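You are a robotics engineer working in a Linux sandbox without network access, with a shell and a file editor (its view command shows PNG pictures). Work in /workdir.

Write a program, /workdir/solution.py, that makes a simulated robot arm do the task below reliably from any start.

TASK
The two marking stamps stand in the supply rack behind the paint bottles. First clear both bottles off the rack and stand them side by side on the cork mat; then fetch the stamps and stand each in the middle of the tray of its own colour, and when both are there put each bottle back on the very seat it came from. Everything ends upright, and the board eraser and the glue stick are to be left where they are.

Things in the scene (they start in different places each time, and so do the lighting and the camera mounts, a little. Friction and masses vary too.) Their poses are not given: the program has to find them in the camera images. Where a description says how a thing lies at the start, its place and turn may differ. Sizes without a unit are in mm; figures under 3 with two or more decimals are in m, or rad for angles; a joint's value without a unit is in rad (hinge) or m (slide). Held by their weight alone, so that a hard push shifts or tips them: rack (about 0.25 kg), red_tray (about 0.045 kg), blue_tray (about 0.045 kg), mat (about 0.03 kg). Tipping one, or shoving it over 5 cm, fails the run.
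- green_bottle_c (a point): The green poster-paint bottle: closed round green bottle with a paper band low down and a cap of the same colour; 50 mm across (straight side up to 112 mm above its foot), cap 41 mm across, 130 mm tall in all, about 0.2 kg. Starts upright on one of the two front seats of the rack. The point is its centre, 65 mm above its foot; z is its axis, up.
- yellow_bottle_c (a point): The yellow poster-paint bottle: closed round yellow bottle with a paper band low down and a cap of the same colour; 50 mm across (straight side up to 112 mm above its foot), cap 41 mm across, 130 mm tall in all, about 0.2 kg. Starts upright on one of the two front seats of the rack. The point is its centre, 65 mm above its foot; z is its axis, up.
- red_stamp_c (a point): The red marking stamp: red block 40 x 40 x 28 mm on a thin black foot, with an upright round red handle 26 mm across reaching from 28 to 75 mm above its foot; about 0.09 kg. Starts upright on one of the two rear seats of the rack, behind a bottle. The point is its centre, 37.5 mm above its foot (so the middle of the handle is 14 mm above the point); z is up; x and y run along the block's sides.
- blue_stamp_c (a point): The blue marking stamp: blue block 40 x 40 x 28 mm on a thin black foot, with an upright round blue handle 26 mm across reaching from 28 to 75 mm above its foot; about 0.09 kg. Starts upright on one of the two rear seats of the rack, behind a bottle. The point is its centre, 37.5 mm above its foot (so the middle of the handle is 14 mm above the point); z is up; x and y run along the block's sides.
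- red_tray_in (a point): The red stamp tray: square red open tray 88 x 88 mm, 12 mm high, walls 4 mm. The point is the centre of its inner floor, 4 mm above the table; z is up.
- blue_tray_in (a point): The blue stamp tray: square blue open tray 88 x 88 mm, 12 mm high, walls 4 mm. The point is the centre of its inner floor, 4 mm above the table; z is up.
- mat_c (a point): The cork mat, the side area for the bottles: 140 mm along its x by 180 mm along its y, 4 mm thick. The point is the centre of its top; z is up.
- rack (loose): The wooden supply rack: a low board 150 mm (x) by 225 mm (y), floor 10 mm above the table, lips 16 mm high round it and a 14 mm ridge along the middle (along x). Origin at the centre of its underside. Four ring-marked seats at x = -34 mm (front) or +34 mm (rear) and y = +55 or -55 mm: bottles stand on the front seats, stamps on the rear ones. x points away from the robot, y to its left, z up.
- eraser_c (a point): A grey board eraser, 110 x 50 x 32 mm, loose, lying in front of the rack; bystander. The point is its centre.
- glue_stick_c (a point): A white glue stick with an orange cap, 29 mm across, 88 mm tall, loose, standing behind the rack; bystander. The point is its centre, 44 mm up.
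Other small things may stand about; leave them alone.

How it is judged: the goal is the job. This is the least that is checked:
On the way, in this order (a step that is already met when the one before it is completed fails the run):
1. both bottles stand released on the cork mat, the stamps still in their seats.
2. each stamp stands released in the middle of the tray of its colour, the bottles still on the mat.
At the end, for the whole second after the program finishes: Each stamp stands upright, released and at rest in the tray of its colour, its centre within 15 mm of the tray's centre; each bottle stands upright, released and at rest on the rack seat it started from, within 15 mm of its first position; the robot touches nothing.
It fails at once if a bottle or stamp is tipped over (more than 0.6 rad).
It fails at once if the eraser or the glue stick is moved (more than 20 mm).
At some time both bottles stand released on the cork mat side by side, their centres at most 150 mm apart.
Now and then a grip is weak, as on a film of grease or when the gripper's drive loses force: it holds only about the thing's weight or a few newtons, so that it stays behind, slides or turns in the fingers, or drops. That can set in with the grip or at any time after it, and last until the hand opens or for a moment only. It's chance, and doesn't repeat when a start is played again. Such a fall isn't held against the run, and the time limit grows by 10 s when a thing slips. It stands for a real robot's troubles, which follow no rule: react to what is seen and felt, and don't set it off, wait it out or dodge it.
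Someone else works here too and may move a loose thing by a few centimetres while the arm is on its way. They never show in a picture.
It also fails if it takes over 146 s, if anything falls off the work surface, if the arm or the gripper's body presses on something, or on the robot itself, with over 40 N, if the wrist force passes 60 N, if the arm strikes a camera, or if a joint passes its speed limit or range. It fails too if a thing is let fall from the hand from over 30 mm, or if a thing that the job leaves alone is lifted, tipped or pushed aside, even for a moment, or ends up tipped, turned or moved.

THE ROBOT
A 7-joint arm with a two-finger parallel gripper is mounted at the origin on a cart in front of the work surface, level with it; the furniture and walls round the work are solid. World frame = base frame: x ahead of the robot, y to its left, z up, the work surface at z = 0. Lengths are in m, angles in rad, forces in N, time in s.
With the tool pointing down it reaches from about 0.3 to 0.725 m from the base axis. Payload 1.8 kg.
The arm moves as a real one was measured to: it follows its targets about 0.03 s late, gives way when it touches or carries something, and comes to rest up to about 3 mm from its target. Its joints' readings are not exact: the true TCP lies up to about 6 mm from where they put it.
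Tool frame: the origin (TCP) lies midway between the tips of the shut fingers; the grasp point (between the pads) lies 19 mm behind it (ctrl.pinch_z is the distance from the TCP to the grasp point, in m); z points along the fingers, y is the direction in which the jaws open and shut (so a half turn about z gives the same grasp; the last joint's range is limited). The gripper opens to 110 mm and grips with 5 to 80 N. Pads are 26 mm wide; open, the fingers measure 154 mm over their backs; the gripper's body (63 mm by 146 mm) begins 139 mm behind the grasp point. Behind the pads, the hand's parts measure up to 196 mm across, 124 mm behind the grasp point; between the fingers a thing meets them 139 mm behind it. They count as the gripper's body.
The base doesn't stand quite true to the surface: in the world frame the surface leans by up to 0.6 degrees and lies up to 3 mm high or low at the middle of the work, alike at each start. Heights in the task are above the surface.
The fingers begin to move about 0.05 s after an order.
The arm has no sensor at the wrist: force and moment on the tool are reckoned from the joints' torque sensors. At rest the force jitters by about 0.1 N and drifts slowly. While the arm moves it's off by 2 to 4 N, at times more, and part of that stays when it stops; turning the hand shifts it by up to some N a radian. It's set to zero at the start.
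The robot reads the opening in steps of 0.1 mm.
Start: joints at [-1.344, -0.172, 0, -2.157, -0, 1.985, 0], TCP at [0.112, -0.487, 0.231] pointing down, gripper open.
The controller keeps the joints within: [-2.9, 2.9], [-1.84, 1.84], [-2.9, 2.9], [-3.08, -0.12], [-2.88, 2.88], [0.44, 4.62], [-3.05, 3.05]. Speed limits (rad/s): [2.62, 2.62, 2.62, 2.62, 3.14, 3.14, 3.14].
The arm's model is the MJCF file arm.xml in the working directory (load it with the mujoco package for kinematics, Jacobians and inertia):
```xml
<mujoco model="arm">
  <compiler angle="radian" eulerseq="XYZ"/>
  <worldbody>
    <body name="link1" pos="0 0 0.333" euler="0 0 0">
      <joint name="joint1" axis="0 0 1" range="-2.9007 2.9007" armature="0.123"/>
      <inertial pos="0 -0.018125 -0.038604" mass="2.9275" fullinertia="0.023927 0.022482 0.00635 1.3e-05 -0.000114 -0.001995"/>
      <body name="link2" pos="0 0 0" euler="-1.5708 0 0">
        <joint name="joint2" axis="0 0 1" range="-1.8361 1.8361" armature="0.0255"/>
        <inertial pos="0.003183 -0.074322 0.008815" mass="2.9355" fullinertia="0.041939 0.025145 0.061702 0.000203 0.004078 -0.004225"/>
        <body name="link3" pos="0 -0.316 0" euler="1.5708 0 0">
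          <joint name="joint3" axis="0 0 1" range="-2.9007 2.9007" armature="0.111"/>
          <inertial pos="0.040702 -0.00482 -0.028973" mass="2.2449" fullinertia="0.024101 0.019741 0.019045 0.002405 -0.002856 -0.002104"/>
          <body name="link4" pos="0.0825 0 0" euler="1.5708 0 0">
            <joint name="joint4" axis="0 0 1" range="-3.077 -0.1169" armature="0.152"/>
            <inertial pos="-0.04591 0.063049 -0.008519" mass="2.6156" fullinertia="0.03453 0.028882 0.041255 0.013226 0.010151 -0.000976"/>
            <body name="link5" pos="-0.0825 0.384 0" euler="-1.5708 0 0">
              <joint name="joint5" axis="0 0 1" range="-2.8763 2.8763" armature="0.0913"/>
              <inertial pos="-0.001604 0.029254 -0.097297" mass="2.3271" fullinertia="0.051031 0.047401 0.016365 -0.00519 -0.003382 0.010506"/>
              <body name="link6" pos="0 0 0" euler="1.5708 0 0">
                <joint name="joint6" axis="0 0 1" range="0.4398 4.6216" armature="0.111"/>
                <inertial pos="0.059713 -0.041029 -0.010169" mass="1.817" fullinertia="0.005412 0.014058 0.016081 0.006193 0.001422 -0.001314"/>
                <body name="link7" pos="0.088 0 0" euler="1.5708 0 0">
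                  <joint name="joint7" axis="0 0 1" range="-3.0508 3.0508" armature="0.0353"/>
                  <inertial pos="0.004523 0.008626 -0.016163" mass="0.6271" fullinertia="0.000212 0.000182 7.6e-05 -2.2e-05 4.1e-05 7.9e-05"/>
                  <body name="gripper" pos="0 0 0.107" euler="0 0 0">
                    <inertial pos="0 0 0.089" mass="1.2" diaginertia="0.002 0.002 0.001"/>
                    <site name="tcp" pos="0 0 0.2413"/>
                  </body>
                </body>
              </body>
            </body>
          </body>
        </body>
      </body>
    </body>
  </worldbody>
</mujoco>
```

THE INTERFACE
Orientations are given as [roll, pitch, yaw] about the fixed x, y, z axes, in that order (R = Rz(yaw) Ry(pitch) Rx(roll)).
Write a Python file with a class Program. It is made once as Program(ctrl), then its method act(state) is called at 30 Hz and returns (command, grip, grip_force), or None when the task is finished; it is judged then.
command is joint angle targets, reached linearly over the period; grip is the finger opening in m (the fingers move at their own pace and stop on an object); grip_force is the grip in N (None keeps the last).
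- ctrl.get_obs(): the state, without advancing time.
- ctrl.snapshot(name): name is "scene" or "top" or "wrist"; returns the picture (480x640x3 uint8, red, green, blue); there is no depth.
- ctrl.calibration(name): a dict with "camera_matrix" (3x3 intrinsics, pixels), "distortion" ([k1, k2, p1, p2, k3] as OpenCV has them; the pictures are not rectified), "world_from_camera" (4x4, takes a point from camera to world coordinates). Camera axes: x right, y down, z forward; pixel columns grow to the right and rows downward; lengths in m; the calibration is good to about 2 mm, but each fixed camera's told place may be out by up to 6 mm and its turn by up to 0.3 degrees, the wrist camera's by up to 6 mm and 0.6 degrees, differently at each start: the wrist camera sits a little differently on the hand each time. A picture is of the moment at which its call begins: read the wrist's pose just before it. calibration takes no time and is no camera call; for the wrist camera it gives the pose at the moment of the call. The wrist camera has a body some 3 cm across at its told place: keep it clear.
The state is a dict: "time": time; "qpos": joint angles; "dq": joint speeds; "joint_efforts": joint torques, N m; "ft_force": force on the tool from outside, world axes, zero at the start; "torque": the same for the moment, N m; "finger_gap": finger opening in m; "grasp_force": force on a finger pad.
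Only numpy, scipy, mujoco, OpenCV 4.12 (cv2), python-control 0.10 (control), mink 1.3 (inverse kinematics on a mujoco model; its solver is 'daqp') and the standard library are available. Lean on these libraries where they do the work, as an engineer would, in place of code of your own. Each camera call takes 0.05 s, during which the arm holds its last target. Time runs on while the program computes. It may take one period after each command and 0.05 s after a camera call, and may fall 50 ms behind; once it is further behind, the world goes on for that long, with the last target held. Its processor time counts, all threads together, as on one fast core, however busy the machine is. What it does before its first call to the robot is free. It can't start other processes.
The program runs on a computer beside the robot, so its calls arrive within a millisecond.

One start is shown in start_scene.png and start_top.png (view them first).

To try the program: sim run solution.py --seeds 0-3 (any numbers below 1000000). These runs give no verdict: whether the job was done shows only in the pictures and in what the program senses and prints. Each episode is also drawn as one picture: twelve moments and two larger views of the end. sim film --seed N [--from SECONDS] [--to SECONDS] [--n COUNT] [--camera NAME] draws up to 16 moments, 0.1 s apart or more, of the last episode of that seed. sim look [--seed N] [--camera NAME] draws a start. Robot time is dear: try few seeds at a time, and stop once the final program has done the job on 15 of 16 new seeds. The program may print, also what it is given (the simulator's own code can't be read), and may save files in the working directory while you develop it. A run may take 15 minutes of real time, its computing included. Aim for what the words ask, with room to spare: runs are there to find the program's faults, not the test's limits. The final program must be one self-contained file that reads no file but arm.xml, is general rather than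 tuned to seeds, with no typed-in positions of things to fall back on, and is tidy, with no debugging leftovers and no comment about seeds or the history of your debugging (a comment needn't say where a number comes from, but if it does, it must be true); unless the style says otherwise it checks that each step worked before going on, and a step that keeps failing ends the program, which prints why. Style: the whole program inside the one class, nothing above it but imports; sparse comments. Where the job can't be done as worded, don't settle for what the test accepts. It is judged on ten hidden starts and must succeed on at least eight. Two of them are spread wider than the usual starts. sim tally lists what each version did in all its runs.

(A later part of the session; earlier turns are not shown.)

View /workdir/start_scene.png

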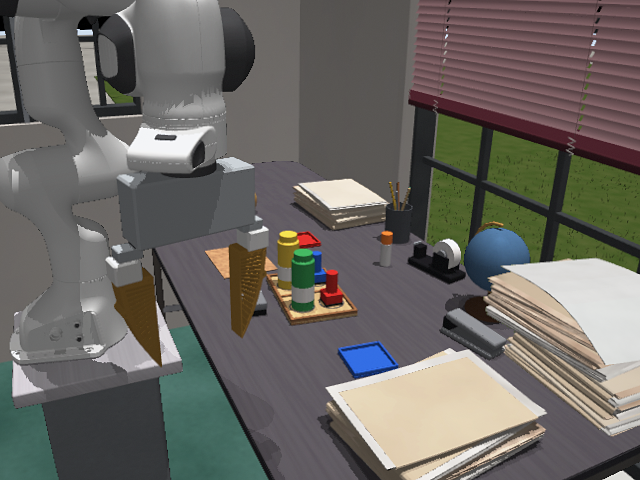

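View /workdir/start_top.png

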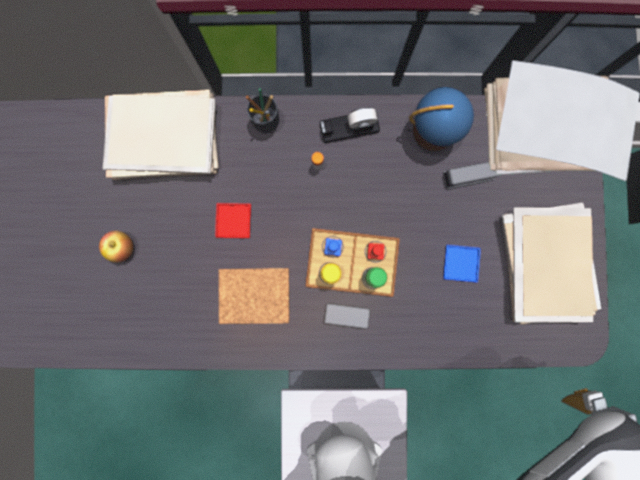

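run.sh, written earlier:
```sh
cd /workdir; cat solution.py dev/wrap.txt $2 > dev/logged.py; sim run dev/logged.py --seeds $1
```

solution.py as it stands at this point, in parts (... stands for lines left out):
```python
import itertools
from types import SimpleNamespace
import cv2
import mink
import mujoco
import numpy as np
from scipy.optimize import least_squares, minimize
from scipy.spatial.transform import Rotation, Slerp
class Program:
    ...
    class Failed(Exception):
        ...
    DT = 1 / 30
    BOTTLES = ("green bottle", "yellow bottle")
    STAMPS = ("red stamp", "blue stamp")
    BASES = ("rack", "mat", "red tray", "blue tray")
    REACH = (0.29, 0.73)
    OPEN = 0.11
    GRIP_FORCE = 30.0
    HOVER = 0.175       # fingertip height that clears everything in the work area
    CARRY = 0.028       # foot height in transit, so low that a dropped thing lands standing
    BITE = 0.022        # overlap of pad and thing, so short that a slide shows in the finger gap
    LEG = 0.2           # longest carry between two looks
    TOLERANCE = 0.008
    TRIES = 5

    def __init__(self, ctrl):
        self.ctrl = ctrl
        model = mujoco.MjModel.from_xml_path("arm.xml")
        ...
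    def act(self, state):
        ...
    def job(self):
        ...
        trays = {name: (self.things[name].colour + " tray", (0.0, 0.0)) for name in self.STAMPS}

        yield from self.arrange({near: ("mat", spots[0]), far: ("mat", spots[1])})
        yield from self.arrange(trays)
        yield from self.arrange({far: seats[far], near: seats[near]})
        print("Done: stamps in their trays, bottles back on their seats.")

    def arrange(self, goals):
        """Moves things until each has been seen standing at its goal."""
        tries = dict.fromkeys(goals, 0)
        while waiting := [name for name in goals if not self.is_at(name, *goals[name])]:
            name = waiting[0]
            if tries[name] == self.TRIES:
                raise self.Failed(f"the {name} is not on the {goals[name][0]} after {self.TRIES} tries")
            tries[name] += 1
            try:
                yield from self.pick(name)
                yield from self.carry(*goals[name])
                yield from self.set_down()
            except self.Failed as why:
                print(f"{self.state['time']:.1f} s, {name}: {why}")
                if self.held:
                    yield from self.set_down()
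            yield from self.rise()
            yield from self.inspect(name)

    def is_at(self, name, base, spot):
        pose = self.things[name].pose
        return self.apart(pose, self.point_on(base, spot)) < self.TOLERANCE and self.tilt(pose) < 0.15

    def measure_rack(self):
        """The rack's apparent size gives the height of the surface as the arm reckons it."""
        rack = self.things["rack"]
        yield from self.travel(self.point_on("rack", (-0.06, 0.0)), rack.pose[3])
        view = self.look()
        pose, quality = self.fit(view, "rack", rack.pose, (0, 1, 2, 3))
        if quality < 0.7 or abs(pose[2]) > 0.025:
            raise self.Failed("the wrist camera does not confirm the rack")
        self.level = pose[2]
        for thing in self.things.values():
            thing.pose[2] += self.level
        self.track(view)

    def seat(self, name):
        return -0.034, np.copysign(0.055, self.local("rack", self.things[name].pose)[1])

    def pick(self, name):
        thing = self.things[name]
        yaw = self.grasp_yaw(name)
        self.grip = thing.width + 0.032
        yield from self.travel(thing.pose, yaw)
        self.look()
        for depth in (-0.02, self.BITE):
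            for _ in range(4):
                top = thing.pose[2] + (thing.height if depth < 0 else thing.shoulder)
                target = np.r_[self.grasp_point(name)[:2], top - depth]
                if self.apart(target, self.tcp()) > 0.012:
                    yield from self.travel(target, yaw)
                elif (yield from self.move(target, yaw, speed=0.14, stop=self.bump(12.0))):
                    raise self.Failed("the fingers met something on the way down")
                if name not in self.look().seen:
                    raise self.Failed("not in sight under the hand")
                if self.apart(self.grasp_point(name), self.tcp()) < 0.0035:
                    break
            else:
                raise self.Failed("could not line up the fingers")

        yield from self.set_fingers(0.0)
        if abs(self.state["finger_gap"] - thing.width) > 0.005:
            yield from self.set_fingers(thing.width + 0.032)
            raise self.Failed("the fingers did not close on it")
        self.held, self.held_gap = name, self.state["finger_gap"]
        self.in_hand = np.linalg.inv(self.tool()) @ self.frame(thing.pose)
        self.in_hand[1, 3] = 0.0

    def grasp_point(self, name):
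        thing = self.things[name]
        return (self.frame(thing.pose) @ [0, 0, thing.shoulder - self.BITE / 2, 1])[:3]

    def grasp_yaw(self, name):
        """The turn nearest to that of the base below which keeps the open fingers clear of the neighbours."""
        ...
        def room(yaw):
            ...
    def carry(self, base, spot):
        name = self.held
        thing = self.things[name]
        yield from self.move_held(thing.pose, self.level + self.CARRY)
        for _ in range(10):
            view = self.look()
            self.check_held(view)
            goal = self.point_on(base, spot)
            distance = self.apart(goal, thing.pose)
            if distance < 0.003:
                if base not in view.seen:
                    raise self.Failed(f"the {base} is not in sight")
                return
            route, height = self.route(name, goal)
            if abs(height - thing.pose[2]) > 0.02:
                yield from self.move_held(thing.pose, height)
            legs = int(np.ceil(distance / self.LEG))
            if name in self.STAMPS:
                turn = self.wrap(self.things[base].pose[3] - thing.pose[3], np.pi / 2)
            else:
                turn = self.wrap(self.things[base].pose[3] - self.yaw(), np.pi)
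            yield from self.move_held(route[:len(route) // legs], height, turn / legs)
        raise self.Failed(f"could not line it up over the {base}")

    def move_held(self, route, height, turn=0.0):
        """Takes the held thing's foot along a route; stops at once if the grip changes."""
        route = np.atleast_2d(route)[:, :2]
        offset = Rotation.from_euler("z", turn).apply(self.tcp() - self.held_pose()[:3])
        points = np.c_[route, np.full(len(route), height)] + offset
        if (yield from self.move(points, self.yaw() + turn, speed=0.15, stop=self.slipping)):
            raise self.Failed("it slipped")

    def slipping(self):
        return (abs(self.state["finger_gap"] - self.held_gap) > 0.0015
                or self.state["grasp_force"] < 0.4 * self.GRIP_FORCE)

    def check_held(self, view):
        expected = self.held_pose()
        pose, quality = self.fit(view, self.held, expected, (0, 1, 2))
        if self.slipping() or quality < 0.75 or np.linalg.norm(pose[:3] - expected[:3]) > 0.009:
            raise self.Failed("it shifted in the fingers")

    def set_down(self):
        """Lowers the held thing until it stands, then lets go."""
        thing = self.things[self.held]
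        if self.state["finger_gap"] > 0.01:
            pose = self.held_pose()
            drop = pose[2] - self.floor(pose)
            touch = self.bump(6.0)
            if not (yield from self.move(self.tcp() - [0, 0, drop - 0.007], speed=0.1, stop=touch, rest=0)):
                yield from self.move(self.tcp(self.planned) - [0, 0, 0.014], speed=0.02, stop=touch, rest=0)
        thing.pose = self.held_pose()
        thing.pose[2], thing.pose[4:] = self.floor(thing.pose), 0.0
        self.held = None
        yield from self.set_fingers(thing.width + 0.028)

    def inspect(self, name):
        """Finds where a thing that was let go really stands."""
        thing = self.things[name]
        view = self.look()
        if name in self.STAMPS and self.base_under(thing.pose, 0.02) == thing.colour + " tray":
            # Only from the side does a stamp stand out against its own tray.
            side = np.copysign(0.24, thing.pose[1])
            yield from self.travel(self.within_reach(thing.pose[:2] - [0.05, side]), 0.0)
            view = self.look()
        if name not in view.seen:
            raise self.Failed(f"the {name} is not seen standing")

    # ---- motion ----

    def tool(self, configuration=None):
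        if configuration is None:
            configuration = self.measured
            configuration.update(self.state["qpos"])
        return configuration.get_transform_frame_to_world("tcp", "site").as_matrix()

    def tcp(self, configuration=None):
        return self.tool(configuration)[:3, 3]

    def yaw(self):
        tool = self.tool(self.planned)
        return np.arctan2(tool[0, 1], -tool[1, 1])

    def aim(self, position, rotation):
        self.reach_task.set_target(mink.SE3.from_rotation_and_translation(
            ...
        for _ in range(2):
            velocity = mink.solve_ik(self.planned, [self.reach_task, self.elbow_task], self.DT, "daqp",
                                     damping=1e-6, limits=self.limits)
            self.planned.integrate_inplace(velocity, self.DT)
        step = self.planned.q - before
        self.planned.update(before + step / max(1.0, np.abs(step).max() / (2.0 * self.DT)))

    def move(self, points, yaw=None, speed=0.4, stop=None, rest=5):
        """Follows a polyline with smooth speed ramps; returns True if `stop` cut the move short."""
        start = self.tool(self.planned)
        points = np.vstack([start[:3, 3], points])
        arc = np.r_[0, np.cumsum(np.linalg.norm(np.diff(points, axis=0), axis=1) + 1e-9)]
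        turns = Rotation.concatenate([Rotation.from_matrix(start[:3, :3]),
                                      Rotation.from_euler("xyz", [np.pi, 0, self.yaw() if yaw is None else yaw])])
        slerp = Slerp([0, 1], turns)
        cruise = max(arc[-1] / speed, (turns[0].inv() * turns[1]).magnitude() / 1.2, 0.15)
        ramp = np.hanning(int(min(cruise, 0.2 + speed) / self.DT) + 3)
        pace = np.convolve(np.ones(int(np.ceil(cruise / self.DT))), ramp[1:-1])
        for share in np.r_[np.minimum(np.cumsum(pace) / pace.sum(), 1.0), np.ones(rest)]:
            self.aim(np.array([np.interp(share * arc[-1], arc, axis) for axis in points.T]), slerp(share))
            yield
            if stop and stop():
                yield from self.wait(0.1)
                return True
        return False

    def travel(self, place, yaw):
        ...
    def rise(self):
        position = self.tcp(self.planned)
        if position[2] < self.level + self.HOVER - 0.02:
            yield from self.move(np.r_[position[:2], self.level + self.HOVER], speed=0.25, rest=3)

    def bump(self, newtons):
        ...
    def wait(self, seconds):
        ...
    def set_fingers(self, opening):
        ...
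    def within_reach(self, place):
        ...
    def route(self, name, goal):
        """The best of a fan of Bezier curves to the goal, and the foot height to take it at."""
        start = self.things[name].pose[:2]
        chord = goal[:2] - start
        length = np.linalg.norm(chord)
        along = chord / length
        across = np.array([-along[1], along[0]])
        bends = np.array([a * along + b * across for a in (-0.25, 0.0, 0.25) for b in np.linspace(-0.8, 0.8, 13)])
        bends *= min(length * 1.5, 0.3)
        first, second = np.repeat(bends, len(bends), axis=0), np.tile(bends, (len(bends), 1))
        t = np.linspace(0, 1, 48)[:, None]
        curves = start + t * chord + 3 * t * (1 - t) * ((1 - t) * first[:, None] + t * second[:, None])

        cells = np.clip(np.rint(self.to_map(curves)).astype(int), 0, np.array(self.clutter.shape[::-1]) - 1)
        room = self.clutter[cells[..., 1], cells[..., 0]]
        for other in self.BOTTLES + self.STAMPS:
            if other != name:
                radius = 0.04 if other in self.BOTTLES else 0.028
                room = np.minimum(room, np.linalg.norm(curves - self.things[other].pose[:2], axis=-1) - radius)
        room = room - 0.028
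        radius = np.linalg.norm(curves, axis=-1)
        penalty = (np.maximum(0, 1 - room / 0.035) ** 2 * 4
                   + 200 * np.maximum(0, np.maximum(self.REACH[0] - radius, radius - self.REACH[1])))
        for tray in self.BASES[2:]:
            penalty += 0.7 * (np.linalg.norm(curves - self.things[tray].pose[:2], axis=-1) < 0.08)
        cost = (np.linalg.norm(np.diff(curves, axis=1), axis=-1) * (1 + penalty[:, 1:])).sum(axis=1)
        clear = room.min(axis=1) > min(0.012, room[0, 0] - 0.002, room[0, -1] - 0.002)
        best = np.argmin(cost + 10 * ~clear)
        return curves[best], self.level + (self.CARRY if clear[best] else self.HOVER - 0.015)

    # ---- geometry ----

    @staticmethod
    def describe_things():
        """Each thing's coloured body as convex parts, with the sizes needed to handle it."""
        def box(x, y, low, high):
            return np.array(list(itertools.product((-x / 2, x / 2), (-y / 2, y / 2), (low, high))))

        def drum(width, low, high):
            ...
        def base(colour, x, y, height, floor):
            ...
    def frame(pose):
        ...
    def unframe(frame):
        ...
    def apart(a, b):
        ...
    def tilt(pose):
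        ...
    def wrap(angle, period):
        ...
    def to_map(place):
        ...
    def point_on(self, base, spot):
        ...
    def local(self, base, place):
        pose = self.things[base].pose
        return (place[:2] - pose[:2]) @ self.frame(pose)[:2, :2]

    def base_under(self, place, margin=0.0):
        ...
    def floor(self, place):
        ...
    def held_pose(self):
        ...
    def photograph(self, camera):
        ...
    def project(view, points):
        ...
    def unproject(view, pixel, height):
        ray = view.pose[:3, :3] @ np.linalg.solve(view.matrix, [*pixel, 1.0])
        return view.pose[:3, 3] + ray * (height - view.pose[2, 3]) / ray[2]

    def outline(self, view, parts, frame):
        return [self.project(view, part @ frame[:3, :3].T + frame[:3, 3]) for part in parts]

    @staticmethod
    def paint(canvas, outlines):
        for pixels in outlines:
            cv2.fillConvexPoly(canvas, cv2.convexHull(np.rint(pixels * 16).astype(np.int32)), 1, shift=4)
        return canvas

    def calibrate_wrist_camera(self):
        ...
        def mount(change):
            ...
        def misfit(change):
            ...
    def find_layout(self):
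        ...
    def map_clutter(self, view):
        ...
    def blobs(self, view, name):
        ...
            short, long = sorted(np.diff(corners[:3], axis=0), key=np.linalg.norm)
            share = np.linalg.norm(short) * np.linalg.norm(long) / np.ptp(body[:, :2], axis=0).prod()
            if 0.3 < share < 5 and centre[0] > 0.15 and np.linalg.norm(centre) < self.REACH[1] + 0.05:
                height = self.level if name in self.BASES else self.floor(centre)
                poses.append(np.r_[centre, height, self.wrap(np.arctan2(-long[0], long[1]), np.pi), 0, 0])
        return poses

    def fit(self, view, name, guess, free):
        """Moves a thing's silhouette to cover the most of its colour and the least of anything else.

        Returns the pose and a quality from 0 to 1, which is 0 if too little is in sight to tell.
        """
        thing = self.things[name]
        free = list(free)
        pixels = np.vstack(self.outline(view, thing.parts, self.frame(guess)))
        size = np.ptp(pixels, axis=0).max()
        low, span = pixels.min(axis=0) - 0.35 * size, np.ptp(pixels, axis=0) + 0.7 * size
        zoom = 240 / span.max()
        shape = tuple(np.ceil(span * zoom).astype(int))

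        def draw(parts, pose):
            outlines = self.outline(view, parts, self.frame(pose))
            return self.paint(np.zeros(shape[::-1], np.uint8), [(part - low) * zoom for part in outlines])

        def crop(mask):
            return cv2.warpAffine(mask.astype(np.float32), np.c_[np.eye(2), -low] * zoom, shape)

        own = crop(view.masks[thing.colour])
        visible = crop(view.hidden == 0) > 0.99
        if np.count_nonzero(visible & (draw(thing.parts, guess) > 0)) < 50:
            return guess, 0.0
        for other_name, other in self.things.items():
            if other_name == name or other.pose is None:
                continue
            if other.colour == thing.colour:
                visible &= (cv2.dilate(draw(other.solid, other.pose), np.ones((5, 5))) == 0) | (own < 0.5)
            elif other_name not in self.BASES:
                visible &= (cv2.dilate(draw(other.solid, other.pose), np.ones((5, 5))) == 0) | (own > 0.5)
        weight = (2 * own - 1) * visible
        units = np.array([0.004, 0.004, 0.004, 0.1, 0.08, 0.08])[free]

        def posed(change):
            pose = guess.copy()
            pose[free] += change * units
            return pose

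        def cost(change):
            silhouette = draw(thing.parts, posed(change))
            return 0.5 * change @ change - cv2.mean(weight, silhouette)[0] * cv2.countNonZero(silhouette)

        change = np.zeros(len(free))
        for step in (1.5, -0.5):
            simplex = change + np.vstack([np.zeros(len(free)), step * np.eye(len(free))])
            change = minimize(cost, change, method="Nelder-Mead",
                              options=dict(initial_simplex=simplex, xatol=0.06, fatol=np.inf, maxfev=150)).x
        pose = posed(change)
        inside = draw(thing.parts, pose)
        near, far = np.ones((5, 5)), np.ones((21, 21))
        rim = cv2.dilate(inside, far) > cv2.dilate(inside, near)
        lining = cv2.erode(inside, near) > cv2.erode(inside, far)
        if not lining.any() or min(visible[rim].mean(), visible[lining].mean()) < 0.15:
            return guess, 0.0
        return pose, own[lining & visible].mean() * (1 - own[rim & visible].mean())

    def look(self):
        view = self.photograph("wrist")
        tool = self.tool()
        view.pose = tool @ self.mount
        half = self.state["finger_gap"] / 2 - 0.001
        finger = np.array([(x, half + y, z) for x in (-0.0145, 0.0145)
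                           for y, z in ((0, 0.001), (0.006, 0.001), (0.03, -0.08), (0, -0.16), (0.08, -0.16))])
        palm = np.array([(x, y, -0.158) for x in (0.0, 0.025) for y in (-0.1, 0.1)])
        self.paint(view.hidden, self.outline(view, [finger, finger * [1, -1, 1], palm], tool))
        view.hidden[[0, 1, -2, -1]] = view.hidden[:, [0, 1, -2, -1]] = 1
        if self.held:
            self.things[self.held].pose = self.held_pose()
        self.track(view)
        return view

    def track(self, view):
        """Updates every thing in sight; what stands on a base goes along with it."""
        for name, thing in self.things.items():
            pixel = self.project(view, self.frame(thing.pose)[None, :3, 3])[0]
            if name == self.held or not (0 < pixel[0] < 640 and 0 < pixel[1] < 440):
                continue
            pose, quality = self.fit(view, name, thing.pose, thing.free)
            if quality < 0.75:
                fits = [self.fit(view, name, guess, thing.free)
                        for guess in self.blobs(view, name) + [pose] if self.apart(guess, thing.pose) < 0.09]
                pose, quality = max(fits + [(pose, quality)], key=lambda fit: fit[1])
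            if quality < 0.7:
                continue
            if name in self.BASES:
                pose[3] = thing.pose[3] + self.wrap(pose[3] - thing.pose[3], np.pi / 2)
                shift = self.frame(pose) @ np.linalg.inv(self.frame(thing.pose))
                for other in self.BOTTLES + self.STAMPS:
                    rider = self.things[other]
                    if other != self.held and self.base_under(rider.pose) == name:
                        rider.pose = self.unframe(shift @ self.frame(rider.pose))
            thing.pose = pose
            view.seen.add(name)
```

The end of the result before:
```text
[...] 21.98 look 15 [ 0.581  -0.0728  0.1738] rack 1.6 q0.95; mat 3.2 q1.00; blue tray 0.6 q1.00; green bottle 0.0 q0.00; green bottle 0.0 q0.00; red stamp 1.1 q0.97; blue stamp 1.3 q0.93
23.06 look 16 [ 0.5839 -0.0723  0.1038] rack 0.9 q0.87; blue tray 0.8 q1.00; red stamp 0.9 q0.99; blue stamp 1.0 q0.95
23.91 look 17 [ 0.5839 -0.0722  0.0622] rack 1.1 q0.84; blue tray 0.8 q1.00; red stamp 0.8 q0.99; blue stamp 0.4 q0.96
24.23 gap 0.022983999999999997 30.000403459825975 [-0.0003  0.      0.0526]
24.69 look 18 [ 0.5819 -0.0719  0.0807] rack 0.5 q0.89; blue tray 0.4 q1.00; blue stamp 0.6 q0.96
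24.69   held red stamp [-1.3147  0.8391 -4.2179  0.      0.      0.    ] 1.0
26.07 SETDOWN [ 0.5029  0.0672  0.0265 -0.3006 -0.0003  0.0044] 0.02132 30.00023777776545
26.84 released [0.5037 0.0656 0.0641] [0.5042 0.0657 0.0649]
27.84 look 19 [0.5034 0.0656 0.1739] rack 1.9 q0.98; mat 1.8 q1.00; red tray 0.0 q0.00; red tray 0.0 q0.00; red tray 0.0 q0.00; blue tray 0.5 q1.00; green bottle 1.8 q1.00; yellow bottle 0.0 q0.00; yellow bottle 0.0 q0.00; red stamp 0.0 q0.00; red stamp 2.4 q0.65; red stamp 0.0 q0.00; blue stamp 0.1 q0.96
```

```bash
cd /workdir; cat > dev/show.py <<'E'
import sys,pickle,cv2,numpy as np
from types import SimpleNamespace as NS
sys.path.insert(0,'.')
from solution import Program
L=pickle.load(open(f'dev/log_{sys.argv[1]}.pkl','rb')); P=Program(None); I=[]
for i in map(int,sys.argv[2:]):
    V=L['V'][i]; im=cv2.imdecode(V['jpg'],1); v=NS(pose=V['pose'],matrix=V['K'])
    for n,p in V['things'].items():
        for o in P.outline(v,P.things[n].parts,P.frame(p)): cv2.polylines(im,[cv2.convexHull(np.int32(np.clip(o,-2000,2000)*16))],True,(0,255,255) if n in V['seen'] else (255,0,255),1,cv2.LINE_AA,4)
    cv2.putText(im,f"{i} t={V['t']:.1f}",(5,470),0,.7,(255,255,255),2); I.append(im)
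while len(I)%3: I.append(I[0]*0)
cv2.imwrite('m.png',np.vstack([np.hstack(I[i:i+3]) for i in range(0,len(I),3)])[...,::-1])
E
cat > dev/tr.py <<'E'
import sys,pickle,numpy as np
T=pickle.load(open(f'dev/log_{sys.argv[1]}.pkl','rb'))['T']
for r in T[(T[:,0]>float(sys.argv[2]))&(T[:,0]<float(sys.argv[3]))][::int(sys.argv[4]) if len(sys.argv)>4 else 1]: print(f"{r[0]:.2f}",np.round(r[1:4]*1000,1),np.round((r[1:4]-r[4:7])*1000,1),np.round(r[7:10],1),round(r[10]*1000,1),round(r[11],1))
E
python dev/show.py 0.5730 3 4 6 17 18 19; python dev/tr.py 0.5730 23.9 27 2; python dev/tr.py 0.5730 8.8 10.1; sim film --seed 0 --from 24 --to 28 --n 12
```

View /workdir/m.png

```text
23.91 [583.9 -72.2  62.2] [ 0.6 -0.5 -0.1] [-4.6 -1.2 -0.8] 58.0 0.0
24.02 [583.4 -72.1  61.9] [ 0.  -0.4 -0.4] [-4.4 -1.  -1.6] 56.4 0.0
24.09 [583.4 -72.1  61.8] [ 0.  -0.4 -0.4] [-4.3 -1.2 -1.6] 38.1 0.0
24.16 [583.4 -72.1  61.8] [ 0.  -0.4 -0.4] [-4.3 -1.1 -1.8] 23.0 30.0
24.23 [583.3 -72.1  61.8] [-0.  -0.4 -0.7] [-4.1 -1.3 -1.6] 23.0 30.0
24.29 [583.3 -72.1  61.8] [-0.  -0.4 -4.2] [-4.  -1.4 -2. ] 23.0 30.0
24.36 [583.5 -72.1  62.9] [ 0.  -0.4 -9.9] [-3.7 -1.3 -3.9] 23.0 30.0
24.43 [583.8 -72.2  67.6] [  0.3  -0.5 -10.8] [-4.6 -1.4 -3.6] 23.0 30.0
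24.49 [584.2 -72.2  75.7] [ 0.7 -0.5 -4.1] [-5.1  0.  -1.9] 23.0 30.0
24.56 [583.9 -72.2  82.3] [ 0.4 -0.5  2.5] [-4.2  0.8  0.7] 23.0 30.0
24.62 [583.2 -72.1  83.4] [-0.3 -0.4  3.6] [-3.8  0.4 -0.1] 23.0 30.0
24.69 [581.9 -71.9  80.7] [-1.5 -0.2  0.9] [-5.3  0.4 -0.5] 23.0 30.0
24.81 [582.2 -72.   77.5] [-0.4 -0.2 -2.3] [-5.1  0.3 -1.3] 23.0 30.0
24.88 [582.5 -72.   78. ] [ 2.1 -2.4 -1.8] [-5.  -0.3 -0.9] 23.0 30.0
24.94 [581.2 -70.9  78.6] [ 4.6 -6.6 -1.2] [-3.6 -1.9 -1. ] 23.0 30.0
25.01 [577.4 -66.6  78.7] [ 5.7 -9.6 -1.1] [-2.6 -4.  -1.4] 23.0 30.0
25.07 [572.1 -58.5  78.6] [ 5.7 -9.5 -1.2] [-3.8 -2.  -2.1] 23.0 30.0
25.14 [566.2 -48.2  78.6] [ 5.1 -7.4 -1.2] [-3.8 -1.4 -1.5] 23.0 30.0
25.21 [560.4 -38.4  78.9] [ 4.5 -5.8 -0.9] [-5.  -0.8 -1.7] 23.0 30.0
25.27 [555.  -30.1  79.1] [ 4.2 -5.9 -0.7] [-4.  -1.5 -0.9] 23.0 30.0
25.34 [550.  -22.8  79.1] [ 4.1 -7.  -0.7] [-3.9 -1.4 -2. ] 23.0 30.0
25.41 [545.3 -15.2  78.9] [ 4.2 -7.9 -0.9] [-2.7 -2.3 -1. ] 23.0 30.0
25.48 [540.5  -6.8  78.7] [ 4.1 -7.9 -1.1] [-4.6 -2.4 -0.8] 23.0 30.0
25.54 [535.7   2.3  78.7] [ 4.  -7.4 -1.1] [-4.7 -2.  -0.9] 23.0 30.0
25.61 [531.   11.3  78.8] [ 3.8 -7.1 -1. ] [-3.5 -1.7 -1.5] 23.0 30.0
25.68 [526.4  19.9  78.9] [ 3.7 -7.1 -0.9] [-3.8 -2.  -0.9] 23.0 30.0
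25.74 [521.9  28.3  79. ] [ 3.6 -7.5 -0.8] [-4.2 -1.6 -0.9] 23.0 30.0
25.81 [517.6  36.8  78.9] [ 3.5 -7.7 -0.9] [-4.8 -2.3 -1.1] 23.0 30.0
25.88 [513.4  45.6  78.9] [ 3.4 -7.7 -1. ] [-4.8 -2.3 -1.3] 23.0 30.0
25.94 [509.2  54.5  78.8] [ 3.3 -7.6 -1. ] [-3.5 -2.7 -0.6] 22.2 22.3
26.01 [505.3  63.   78.9] [-0.6  0.9 -0.9] [-5.3  0.5  0.4] 24.0 5.9
26.07 [503.4  67.1  79.1] [-2.5  5.  -0.6] [-5.1  1.3 -0.5] 21.3 30.0
26.14 [503.9  65.5  79.2] [-1.8  3.   1.1] [-4.4 -1.2 -1.6] 21.3 30.0
26.21 [504.5  62.3  78.7] [-0.7 -1.3  5. ] [-4.9 -2.5 -0.7] 21.3 30.0
26.27 [504.2  61.5  75.8] [-0.3 -3.5  8. ] [-4.6 -1.9  0.1] 21.3 30.0
26.34 [503.2  63.2  69.9] [-0.9 -2.4  5. ] [-18.3  -2.7  35.9] 21.4 30.0
26.41 [502.7  65.3  70.1] [-1.4 -0.4  5.2] [-6.8 -2.9  5. ] 21.4 30.0
26.48 [503.6  65.6  69.8] [-0.6 -0.   4.9] [-9.5 -3.8 12.8] 21.4 30.0
26.54 [503.4  65.6  69.4] [-0.7 -0.1  4.5] [-5.6 -2.2  1.3] 30.6 0.0
26.61 [502.8  65.5  66.4] [-1.4 -0.2  1.5] [-5.4 -2.5 -0.5] 47.5 0.0
26.68 [502.8  65.5  63.7] [-1.4 -0.2 -1.2] [-5.6 -1.8 -1.3] 52.4 0.0
26.74 [503.2  65.5  63.2] [-1.  -0.1 -1.7] [-5.2 -2.  -0.5] 53.6 0.0
26.81 [503.6  65.6  63.8] [-0.6 -0.1 -1.1] [-4.9 -2.2 -0.3] 53.9 0.0
26.88 [503.8  65.6  64.2] [-0.3 -0.1 -0.9] [-5.4 -2.5 -0.4] 54.0 0.0
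26.94 [503.9  65.6  64.4] [-0.3 -0.1 -2.6] [-5.4 -2.4 -0.8] 54.0 0.0
8.82 [593.  369.  114.6] [ 0.2  0.  -1.9] [-5.2 -2.  -2.6] 47.2 30.0
8.91 [593.  369.1 114.6] [ 0.1  0.1 -1.3] [-5.3 -1.7 -2.5] 47.2 30.0
8.94 [592.9 369.1 114.6] [0.  0.1 0.1] [-5.3 -1.9 -2.6] 47.2 30.0
8.97 [592.8 369.  114.4] [-0.1  0.   2.2] [-5.  -2.  -1.9] 47.2 30.0
9.01 [592.5 368.8 113.9] [-0.5 -0.2  4.3] [-5.5 -2.1 -1. ] 47.2 30.0
9.04 [591.9 368.5 112.7] [-1.1 -0.6  6. ] [-5.6 -2.5 -0.8] 47.2 30.0
9.07 [591.4 368.2 110.7] [-1.6 -0.9  6.7] [-5.9 -3.  -0.2] 47.2 30.0
9.11 [591.1 368.  108. ] [-1.9 -1.1  6.1] [-5.7 -2.8 -0.8] 47.2 30.0
9.14 [591.1 368.  104.6] [-1.9 -1.1  4.2] [-5.2 -2.3 -0.9] 47.2 30.0
9.18 [591.3 368.1 101.1] [-1.7 -0.9  1.3] [-5.1 -1.8 -1.1] 47.2 30.0
9.21 [591.6 368.3  97.8] [-1.4 -0.8 -1.8] [-5.3 -2.6 -2.2] 47.2 30.0
9.24 [591.9 368.5  95.4] [-1.1 -0.6 -4.2] [-5.6 -2.3 -2.8] 47.2 30.0
9.28 [592.3 368.7  95.1] [-0.7 -0.4 -4.5] [-5.7 -3.  -1.1] 47.2 30.0
9.31 [592.9 368.9  96.3] [-0.2 -0.1 -3. ] [-5.  -2.9 -1.5] 47.2 30.0
9.34 [593.2 369.2  97.5] [ 0.2  0.2 -1.4] [-4.7 -2.1 -1.6] 47.2 30.0
9.38 [593.4 369.3  98.3] [ 0.4  0.3 -0.1] [-4.5 -2.  -1.7] 47.2 30.0
9.41 [593.5 369.4  98.6] [0.4 0.3 0.8] [-4.9 -2.  -1.8] 47.2 30.0
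9.44 [593.3 369.3  98.3] [0.3 0.2 1.2] [-4.9 -1.6 -2. ] 47.2 30.0
9.47 [592.9 369.   97.6] [-0.2 -0.   1.2] [-4.1 -2.5 -2.2] 47.2 30.0
9.51 [592.3 368.6  96.6] [-0.8 -0.4  0.8] [-4.  -2.3 -2.7] 47.2 30.0
9.54 [591.8 368.3  95.5] [-1.3 -0.7  0.3] [-4.6 -2.6 -2.4] 47.2 30.0
9.57 [591.5 368.1  94.6] [-1.5 -0.9 -0.6] [-8.5 -4.1 12.1] 47.2 30.0
9.61 [591.8 368.3  95. ] [-1.3 -0.7 -0.2] [-5.2 -2.4 -1.1] 47.2 30.0
9.64 [592.1 368.5  95.1] [-0.9 -0.5 -0.1] [-5.  -2.5 -1.7] 47.2 30.0
9.68 [592.2 368.6  94.9] [-0.8 -0.5 -0.3] [-5.3 -3.  -1.6] 47.2 30.0
9.71 [592.2 368.6  94.7] [-0.9 -0.5 -0.5] [-5.9 -3.8  1.8] 47.2 30.0
9.74 [592.2 368.6  94.8] [-0.8 -0.5 -0.4] [-5.4 -3.5  0.1] 48.9 2.6
9.78 [592.2 368.6  94.8] [-0.8 -0.5 -0.4] [-5.2 -3.4 -0.4] 56.4 0.0
9.81 [592.2 368.6  94.8] [-0.8 -0.5 -0.4] [-5.  -3.5  0.1] 66.4 0.0
9.84 [592.3 368.6  94.8] [-0.8 -0.4 -0.4] [-5.  -3.4 -0.1] 72.3 0.0
9.88 [592.3 368.6  94.8] [-0.8 -0.4 -0.4] [-5.1 -3.4 -0.1] 75.2 0.0
9.91 [592.3 368.6  94.8] [-0.8 -0.4 -0.4] [-5.1 -3.5  0.1] 76.5 0.0
9.94 [592.3 368.6  94.8] [-0.8 -0.4 -0.4] [-5.2 -3.5 -0. ] 77.3 0.0
9.97 [592.3 368.6  94.8] [-0.8 -0.4 -0.4] [-5.2 -3.7  0.2] 77.7 0.0
10.01 [592.3 368.6  94.8] [-0.8 -0.4 -0.4] [-5.3 -3.7  0.1] 77.8 0.0
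10.04 [592.3 368.6  94.8] [-0.8 -0.4 -0.4] [-5.4 -3.6  0.1] 77.9 0.0
10.07 [592.3 368.6  94.8] [-0.8 -0.4 -0.5] [-5.3 -3.6  0.2] 78.0 0.0
picture: /workdir/pics/part_0_0.png
```

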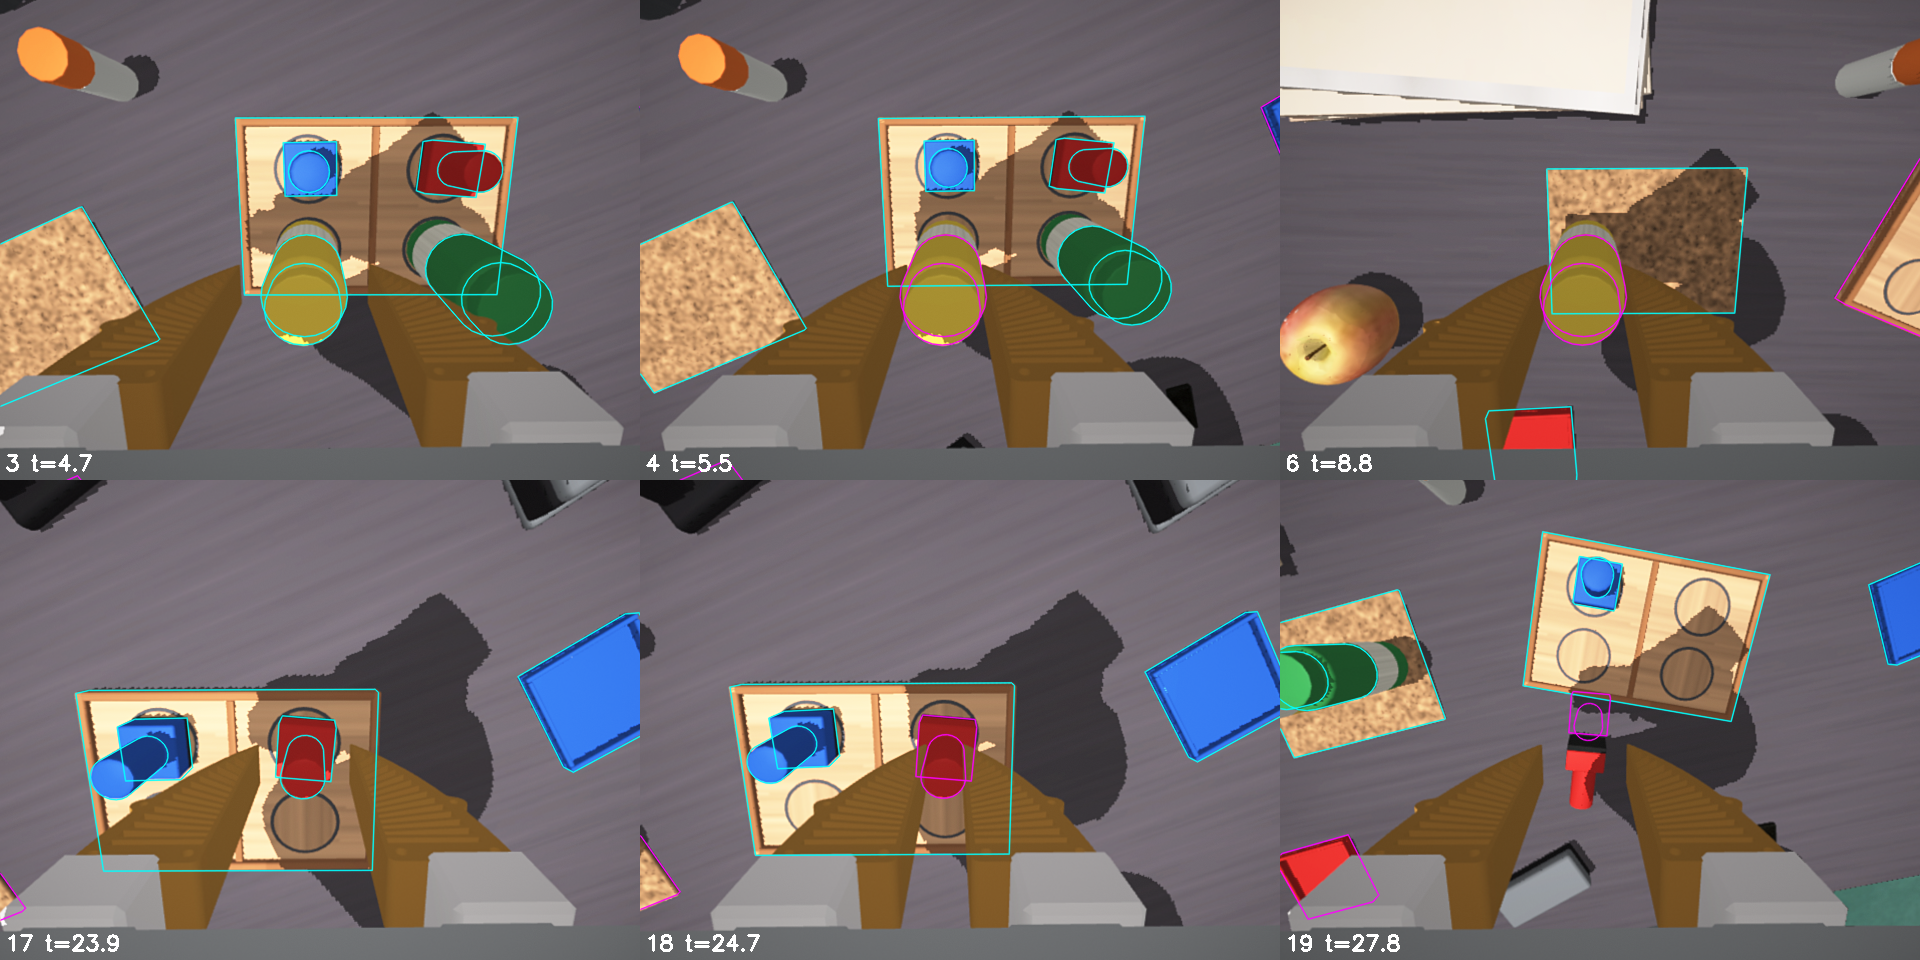

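View /workdir/pics/part_0_0.png

```bash
cd /workdir; sim film --seed 0 --from 24.5 --to 26.7 --n 12 --camera wrist; ls pics
```

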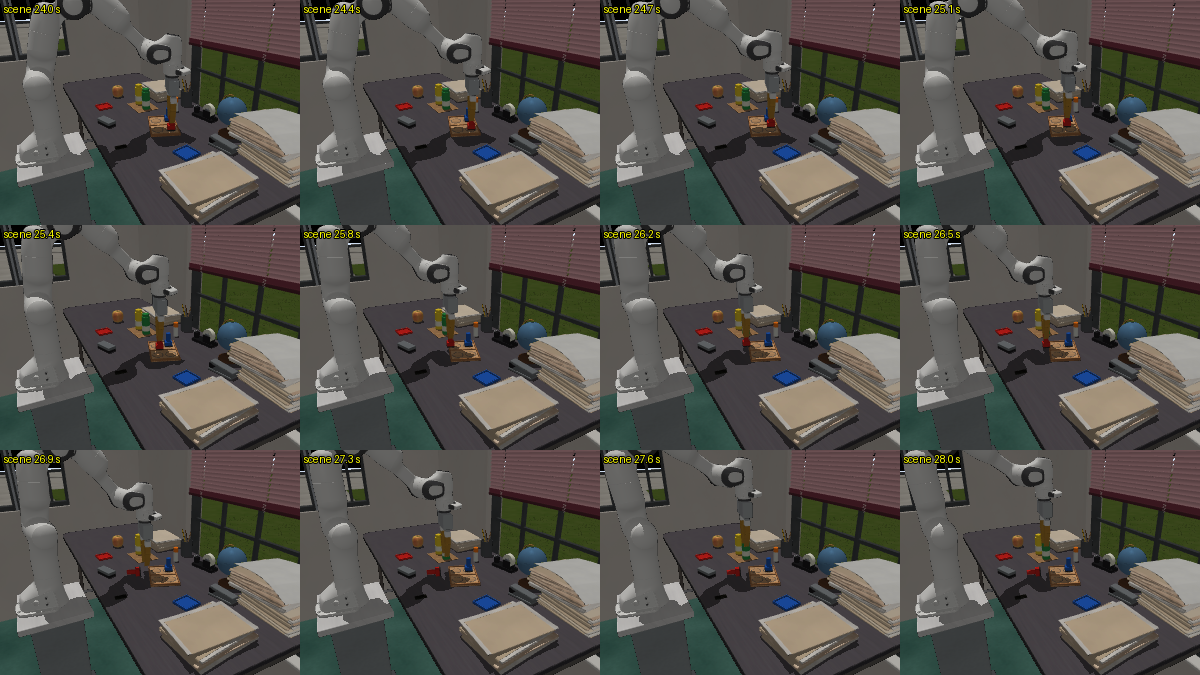

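```text
picture: /workdir/pics/part_1_0.png
film_1_0.png
film_2_0.png
look_1.png
look_2.png
look_3.png
look_4.png
look_5.png
look_6.png
look_7.png
look_8.png
look_9.png
part_0_0.png
part_1_0.png
```

View /workdir/pics/part_1_0.png

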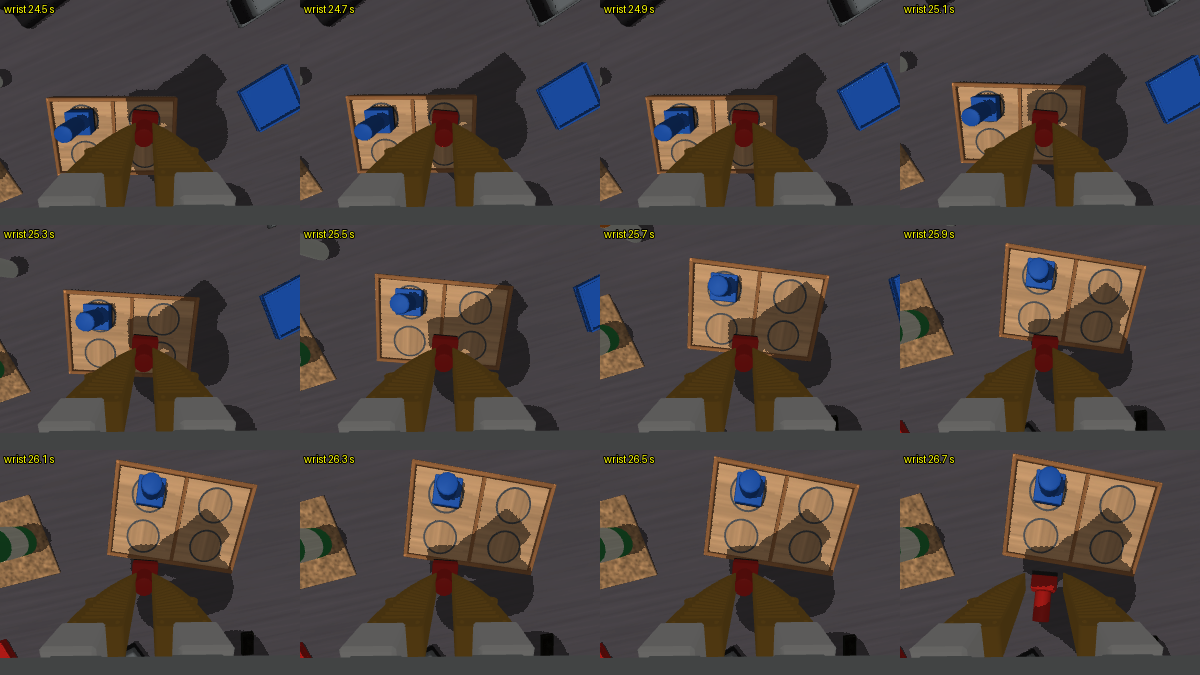

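```bash
cd /workdir; cat > dev/ed.py <<'E'
import re
def load(): return open('/workdir/solution.py').read()
def save(s): open('/workdir/solution.py','w').write(s)
def rep(s,a,b):
    assert s.count(a)==1,(s.count(a),a); return s.replace(a,b)
def method(s,name,new):
    m=re.search(r'(    @staticmethod\n)?    def '+name+r'\(.*?\n(?=\n    (def |@|# ----)|\Z)',s,re.S); assert m,name
    return s[:m.start()]+new.lstrip('\n')+s[m.end():]
E
python - <<'E'
import sys; sys.path.insert(0,'dev')
from ed import *
s=load()
s=rep(s,'''    CARRY = 0.028       # foot height in transit, so low that a dropped thing lands standing
    BITE = 0.022        # overlap of pad and thing, so short that a slide shows in the finger gap
''','''    CARRY = 0.03        # foot height in transit: clears the lips and the tray walls
    BITE = 0.041        # how far the fingers reach down a thing's straight side
''')
s=method(s,'arrange','''
    def arrange(self, goals):
        """Moves things until each has been seen standing at its goal."""
        tries = dict.fromkeys(goals, 0)
        while waiting := [name for name in goals if not self.is_at(name, *goals[name])]:
            name = waiting[0]
            if tries[name] == self.TRIES:
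                raise self.Failed(f"the {name} is not on the {goals[name][0]} after {self.TRIES} tries")
            tries[name] += 1
            try:
                yield from self.pick(name)
                yield from self.carry(*goals[name])
                yield from self.set_down()
            except self.Failed as why:
                print(f"{self.state['time']:.1f} s, {name}: {why}")
                if self.held:
                    yield from self.set_aside()
            yield from self.rise()
            yield from self.inspect(name)
''')
s=method(s,'pick','''
    def pick(self, name):
        thing = self.things[name]
        self.grip = thing.width + 0.032
        yield from self.travel(thing.pose, self.grasp_yaw(name))
        self.look(name)
        for height in (thing.height + 0.03, thing.shoulder - self.BITE):
            for _ in range(4):
                target = np.r_[self.grasp_point(name)[:2], thing.pose[2] + height]
                if self.apart(target, self.tcp()) > 0.01:
                    yield from self.travel(target, self.grasp_yaw(name))
                elif np.linalg.norm(target - self.tcp(self.planned)) < 0.01 and height > thing.height:
                    break
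                elif (yield from self.move(target, speed=0.12, stop=self.bump(12.0))):
                    raise self.Failed("the fingers met something on the way down")
                if name not in self.look(name).seen:
                    raise self.Failed("not in sight under the hand")
                if self.apart(self.grasp_point(name), self.tcp()) < 0.004 and self.tcp()[2] < target[2] + 0.01:
                    break
            else:
                raise self.Failed("could not line up the fingers")

        yield from self.set_fingers(0.0)
        if not -0.006 < self.state["finger_gap"] - thing.width < 0.003:
            yield from self.set_fingers(thing.width + 0.032)
            raise self.Failed("the fingers did not close on it")
        self.look(name)
        self.held, self.held_gap = name, self.state["finger_gap"]
        self.in_hand = np.linalg.inv(self.tool()) @ self.frame(thing.pose)
''')
s=rep(s,'''            view = self.look()
            self.check_held(view)
''','''            view = self.look(base)
''')
s=method(s,'move_held','''
    def move_held(self, route, height, turn=0.0):
        """Takes the held thing's foot along a route; stops at once if it slips."""
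        route = np.atleast_2d(route)[:, :2]
        offset = Rotation.from_euler("z", turn).apply(self.tcp() - self.held_pose()[:3])
        points = np.c_[route, np.full(len(route), height)] + offset
        ticks = itertools.count(1)

        def slipped():
            return self.grip_changed() or (next(ticks) % 4 == 0 and self.sliding())

        if (yield from self.move(points, self.yaw() + turn, speed=0.17, stop=slipped)):
            raise self.Failed("it slipped")
''')
s=method(s,'slipping','''
    def grip_changed(self):
        return (abs(self.state["finger_gap"] - self.held_gap) > 0.002
                or self.state["grasp_force"] < 0.4 * self.GRIP_FORCE)
''')
s=method(s,'check_held','''
    def sliding(self):
        expected = self.held_pose
        view = self.wrist_view()
        pose, quality = self.fit(view, self.held, self.held_pose(), (2,))
        return quality > 0 and (quality < 0.6 or abs(pose[2] - self.held_pose()[2]) > 0.005)
'''.replace("        expected = self.held_pose\n",""))
s=method(s,'set_down','''
    def set_down(self):
        yield from self.lower()
        pose = self.held_pose()
        if pose[2] - self.floor(pose) > 0.008:
            raise self.Failed("it touched down too early")
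        yield from self.release()

    def set_aside(self):
        """Stands a badly held thing on the nearest level spot, to be gripped anew."""
        yield from self.wait(0.2)
        if self.state["finger_gap"] > 0.01:
            pose, quality = self.fit(self.look(), self.held, self.held_pose(), (0, 1, 2))
            if quality > 0.6:
                self.in_hand = np.linalg.inv(self.tool()) @ self.frame(pose)
            pose = self.held_pose()
            shift = self.level_spot(self.held, pose[:2]) - pose[:2]
            if shift.any():
                yield from self.move(self.tcp(self.planned) + [*shift, 0], speed=0.06)
            yield from self.lower()
        yield from self.release()

    def lower(self):
        """Lowers the held thing until it is felt to stand, or must be standing."""
        pose = self.held_pose()
        drop = max(pose[2] - self.floor(pose), 0.0)
        if drop > 0.04:
            yield from self.move(self.tcp(self.planned) - [0, 0, drop - 0.03], speed=0.12, stop=self.bump(10.0))
        depth = self.held_pose()[2] - self.floor(pose) + 0.008
        yield from self.move(self.tcp(self.planned) - [0, 0, depth], speed=0.025, stop=self.bump(6.0))

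    def release(self):
        thing = self.things[self.held]
        thing.pose = self.held_pose()
        thing.pose[2], thing.pose[4:] = self.floor(thing.pose), 0.0
        self.held = None
        yield from self.set_fingers(thing.width + 0.028)
''')
s=rep(s,'''        thing = self.things[name]
        view = self.look()
        if name in self.STAMPS''','''        thing = self.things[name]
        view = self.look(name)
        if name in self.STAMPS''')
s=rep(s,'''0.0)
            view = self.look()
''','''0.0)
            view = self.look(name, thing.colour + " tray")
''')
s=rep(s,"stop=None, rest=5)","stop=None, rest=3)")
s=rep(s,'''magnitude() / 1.2, 0.15)
        ramp = np.hanning(int(min(cruise, 0.2 + speed) / self.DT) + 3)
        pace = np.convolve(np.ones(int(np.ceil(cruise / self.DT))), ramp[1:-1])
''','''magnitude() / 1.2, self.DT)
        pace = np.convolve(np.ones(int(np.ceil(cruise / self.DT))), np.hanning(19)[1:-1])
''')
s=rep(s,"speed=0.25, rest=3)","speed=0.3, rest=1)")
s=rep(s,'''        cells = np.clip(np.rint(self.to_map(curves)).astype(int), 0, np.array(self.clutter.shape[::-1]) - 1)
        room = self.clutter[cells[..., 1], cells[..., 0]]
        for other in self.BOTTLES + self.STAMPS:
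            if other != name:
                radius = 0.04 if other in self.BOTTLES else 0.028
                room = np.minimum(room, np.linalg.norm(curves - self.things[other].pose[:2], axis=-1) - radius)
        room = room - 0.028
''','''        room = self.room(name, curves)
''')
s=rep(s,'''    # ---- geometry ----
''','''    def room(self, name, places):
        """The free distance round a held thing and the fingers at each of the places."""
        cells = np.clip(np.rint(self.to_map(places)).astype(int), 0, np.array(self.clutter.shape[::-1]) - 1)
        room = self.clutter[cells[..., 1], cells[..., 0]]
        for other in self.BOTTLES + self.STAMPS:
            if other != name:
                radius = 0.04 if other in self.BOTTLES else 0.028
                room = np.minimum(room, np.linalg.norm(places - self.things[other].pose[:2], axis=-1) - radius)
        return room - 0.028

    def level_spot(self, name, place):
        """The nearest place where a thing's foot is clear of every lip, ridge, wall and edge."""
        steps = np.arange(-30, 31) * 0.004
        places = place + np.stack(np.meshgrid(steps, steps), axis=-1).reshape(-1, 2)
        foot = 0.028
        good = np.ones(len(places), bool)
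        for base in self.BASES:
            local = np.abs(self.local(base, places))
            beyond = local - self.things[base].half
            outside = np.linalg.norm(np.maximum(beyond, 0), axis=1) > foot + 0.004
            inside = beyond.max(axis=1) < -foot - 0.007
            good &= outside | (inside & (local[:, 1] > foot + 0.005) if base == "rack" else inside)
        cost = np.linalg.norm(places - place, axis=1) + 3 * np.maximum(0, 0.012 - self.room(name, places))
        return places[np.argmin(cost + ~good)]

    # ---- geometry ----
''')
s=rep(s,"return (place[:2] - pose[:2]) @","return (place[..., :2] - pose[:2]) @")
s=rep(s,"def fit(self, view, name, guess, free):","def fit(self, view, name, guess, free, in_sight=0.15):")
s=rep(s,"visible[lining].mean()) < 0.15:","visible[lining].mean()) < in_sight:")
s=rep(s,"    def look(self):\n","    def wrist_view(self):\n")
s=rep(s,'''        if self.held:
            self.things[self.held].pose = self.held_pose()
        self.track(view)
        return view

    def track(self, view):
        """Updates every thing in sight; what stands on a base goes along with it."""
''','''        return view

    def look(self, *wanted):
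        view = self.wrist_view()
        if self.held:
            self.things[self.held].pose = self.held_pose()
        self.track(view, wanted)
        return view

    def track(self, view, wanted=()):
        """Updates the wanted things and all others in good sight; what stands on a base goes along with it."""
''')
s=rep(s,'''            pose, quality = self.fit(view, name, thing.pose, thing.free)
            if quality < 0.75:
                fits = [self.fit(view, name, guess, thing.free)
''','''            in_sight = 0.15 if name in wanted else 0.5
            pose, quality = self.fit(view, name, thing.pose, thing.free, in_sight)
            if quality < 0.75:
                fits = [self.fit(view, name, guess, thing.free, in_sight)
''')
s=rep(s,"        view = self.look()\n        pose, quality = self.fit(view, \"rack\"","        view = self.look(\"rack\")\n        pose, quality = self.fit(view, \"rack\"")
save(s)
w=open('dev/wrap.txt').read()
w=w.replace("def fit(s,v,n,g,f):","def fit(s,v,n,g,f,*a):").replace("super().fit(v,n,g,f)","super().fit(v,n,g,f,*a)").replace("def look(s):","def look(s,*a):").replace("super().look()","super().look(*a)")
w=w.replace("{n} {np.hypot","{'*' if n in a else ''}{n} {np.hypot").replace("for n,g,r,q,f in s.fl))","for n,g,r,q,f in s.fl if q>0 or n in a))\n        for n,g,r,q,f in s.fl:\n            if q>.7 and np.hypot(*(r-g)[:2])>.012: print(f\"   [{s.state['time']:.1f} jump {n} {np.hypot(*(r-g)[:2])*1000:.0f}]\")")
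w=w.replace("(r[0]-g)*1000,round","np.round((r[0]-g)[:3]*1000,1),round")
open('dev/wrap.txt','w').write(w)
E
rm dev/log_*; bash dev/run.sh 0-1
```

```text
seed 0: ran (82.94 s, 0.57 s of it while the program computed)
  peaks (forces smoothed over 0.04 s; joint_speed as a share of its limit): {'wrist_N': 6.65, 'joint_speed': 0.45}
  printed:
    Done: stamps in their trays, bottles back on their seats.
    log 0.5732 level 0.0 [('gb', 'rack', [-33.7, -53.3]), ('yb', 'rack', [-33.6, 53.6]), ('rs', 'red tray', [-0.9, -1.0]), ('bs', 'blue tray', [0.4, 3.7])]
seed 1: ran (87.68 s, 1.7 s of it while the program computed)
  peaks (forces smoothed over 0.04 s; joint_speed as a share of its limit): {'wrist_N': 5.65, 'joint_speed': 0.61}
  printed:
       [15.6 jump blue tray 15]
       [41.6 jump yellow bottle 16]
       [41.6 jump yellow bottle 14]
       [60.8 jump yellow bottle 16]
       [75.3 jump rack 58]
       [76.1 jump rack 59]
    Giving up: the green bottle is not seen standing
    log 0.5779 level 0.0008 [('gb', 'rack', [-34.6, 56.3]), ('yb', 'rack', [-33.7, -54.1]), ('rs', 'red tray', [-1.0, -1.8]), ('bs', 'blue tray', [1.3, 3.2])]
seed 0 drawn, picture: /workdir/pics/film_4_0.png
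seed 1 drawn, picture: /workdir/pics/film_4_1.png
2 run
```

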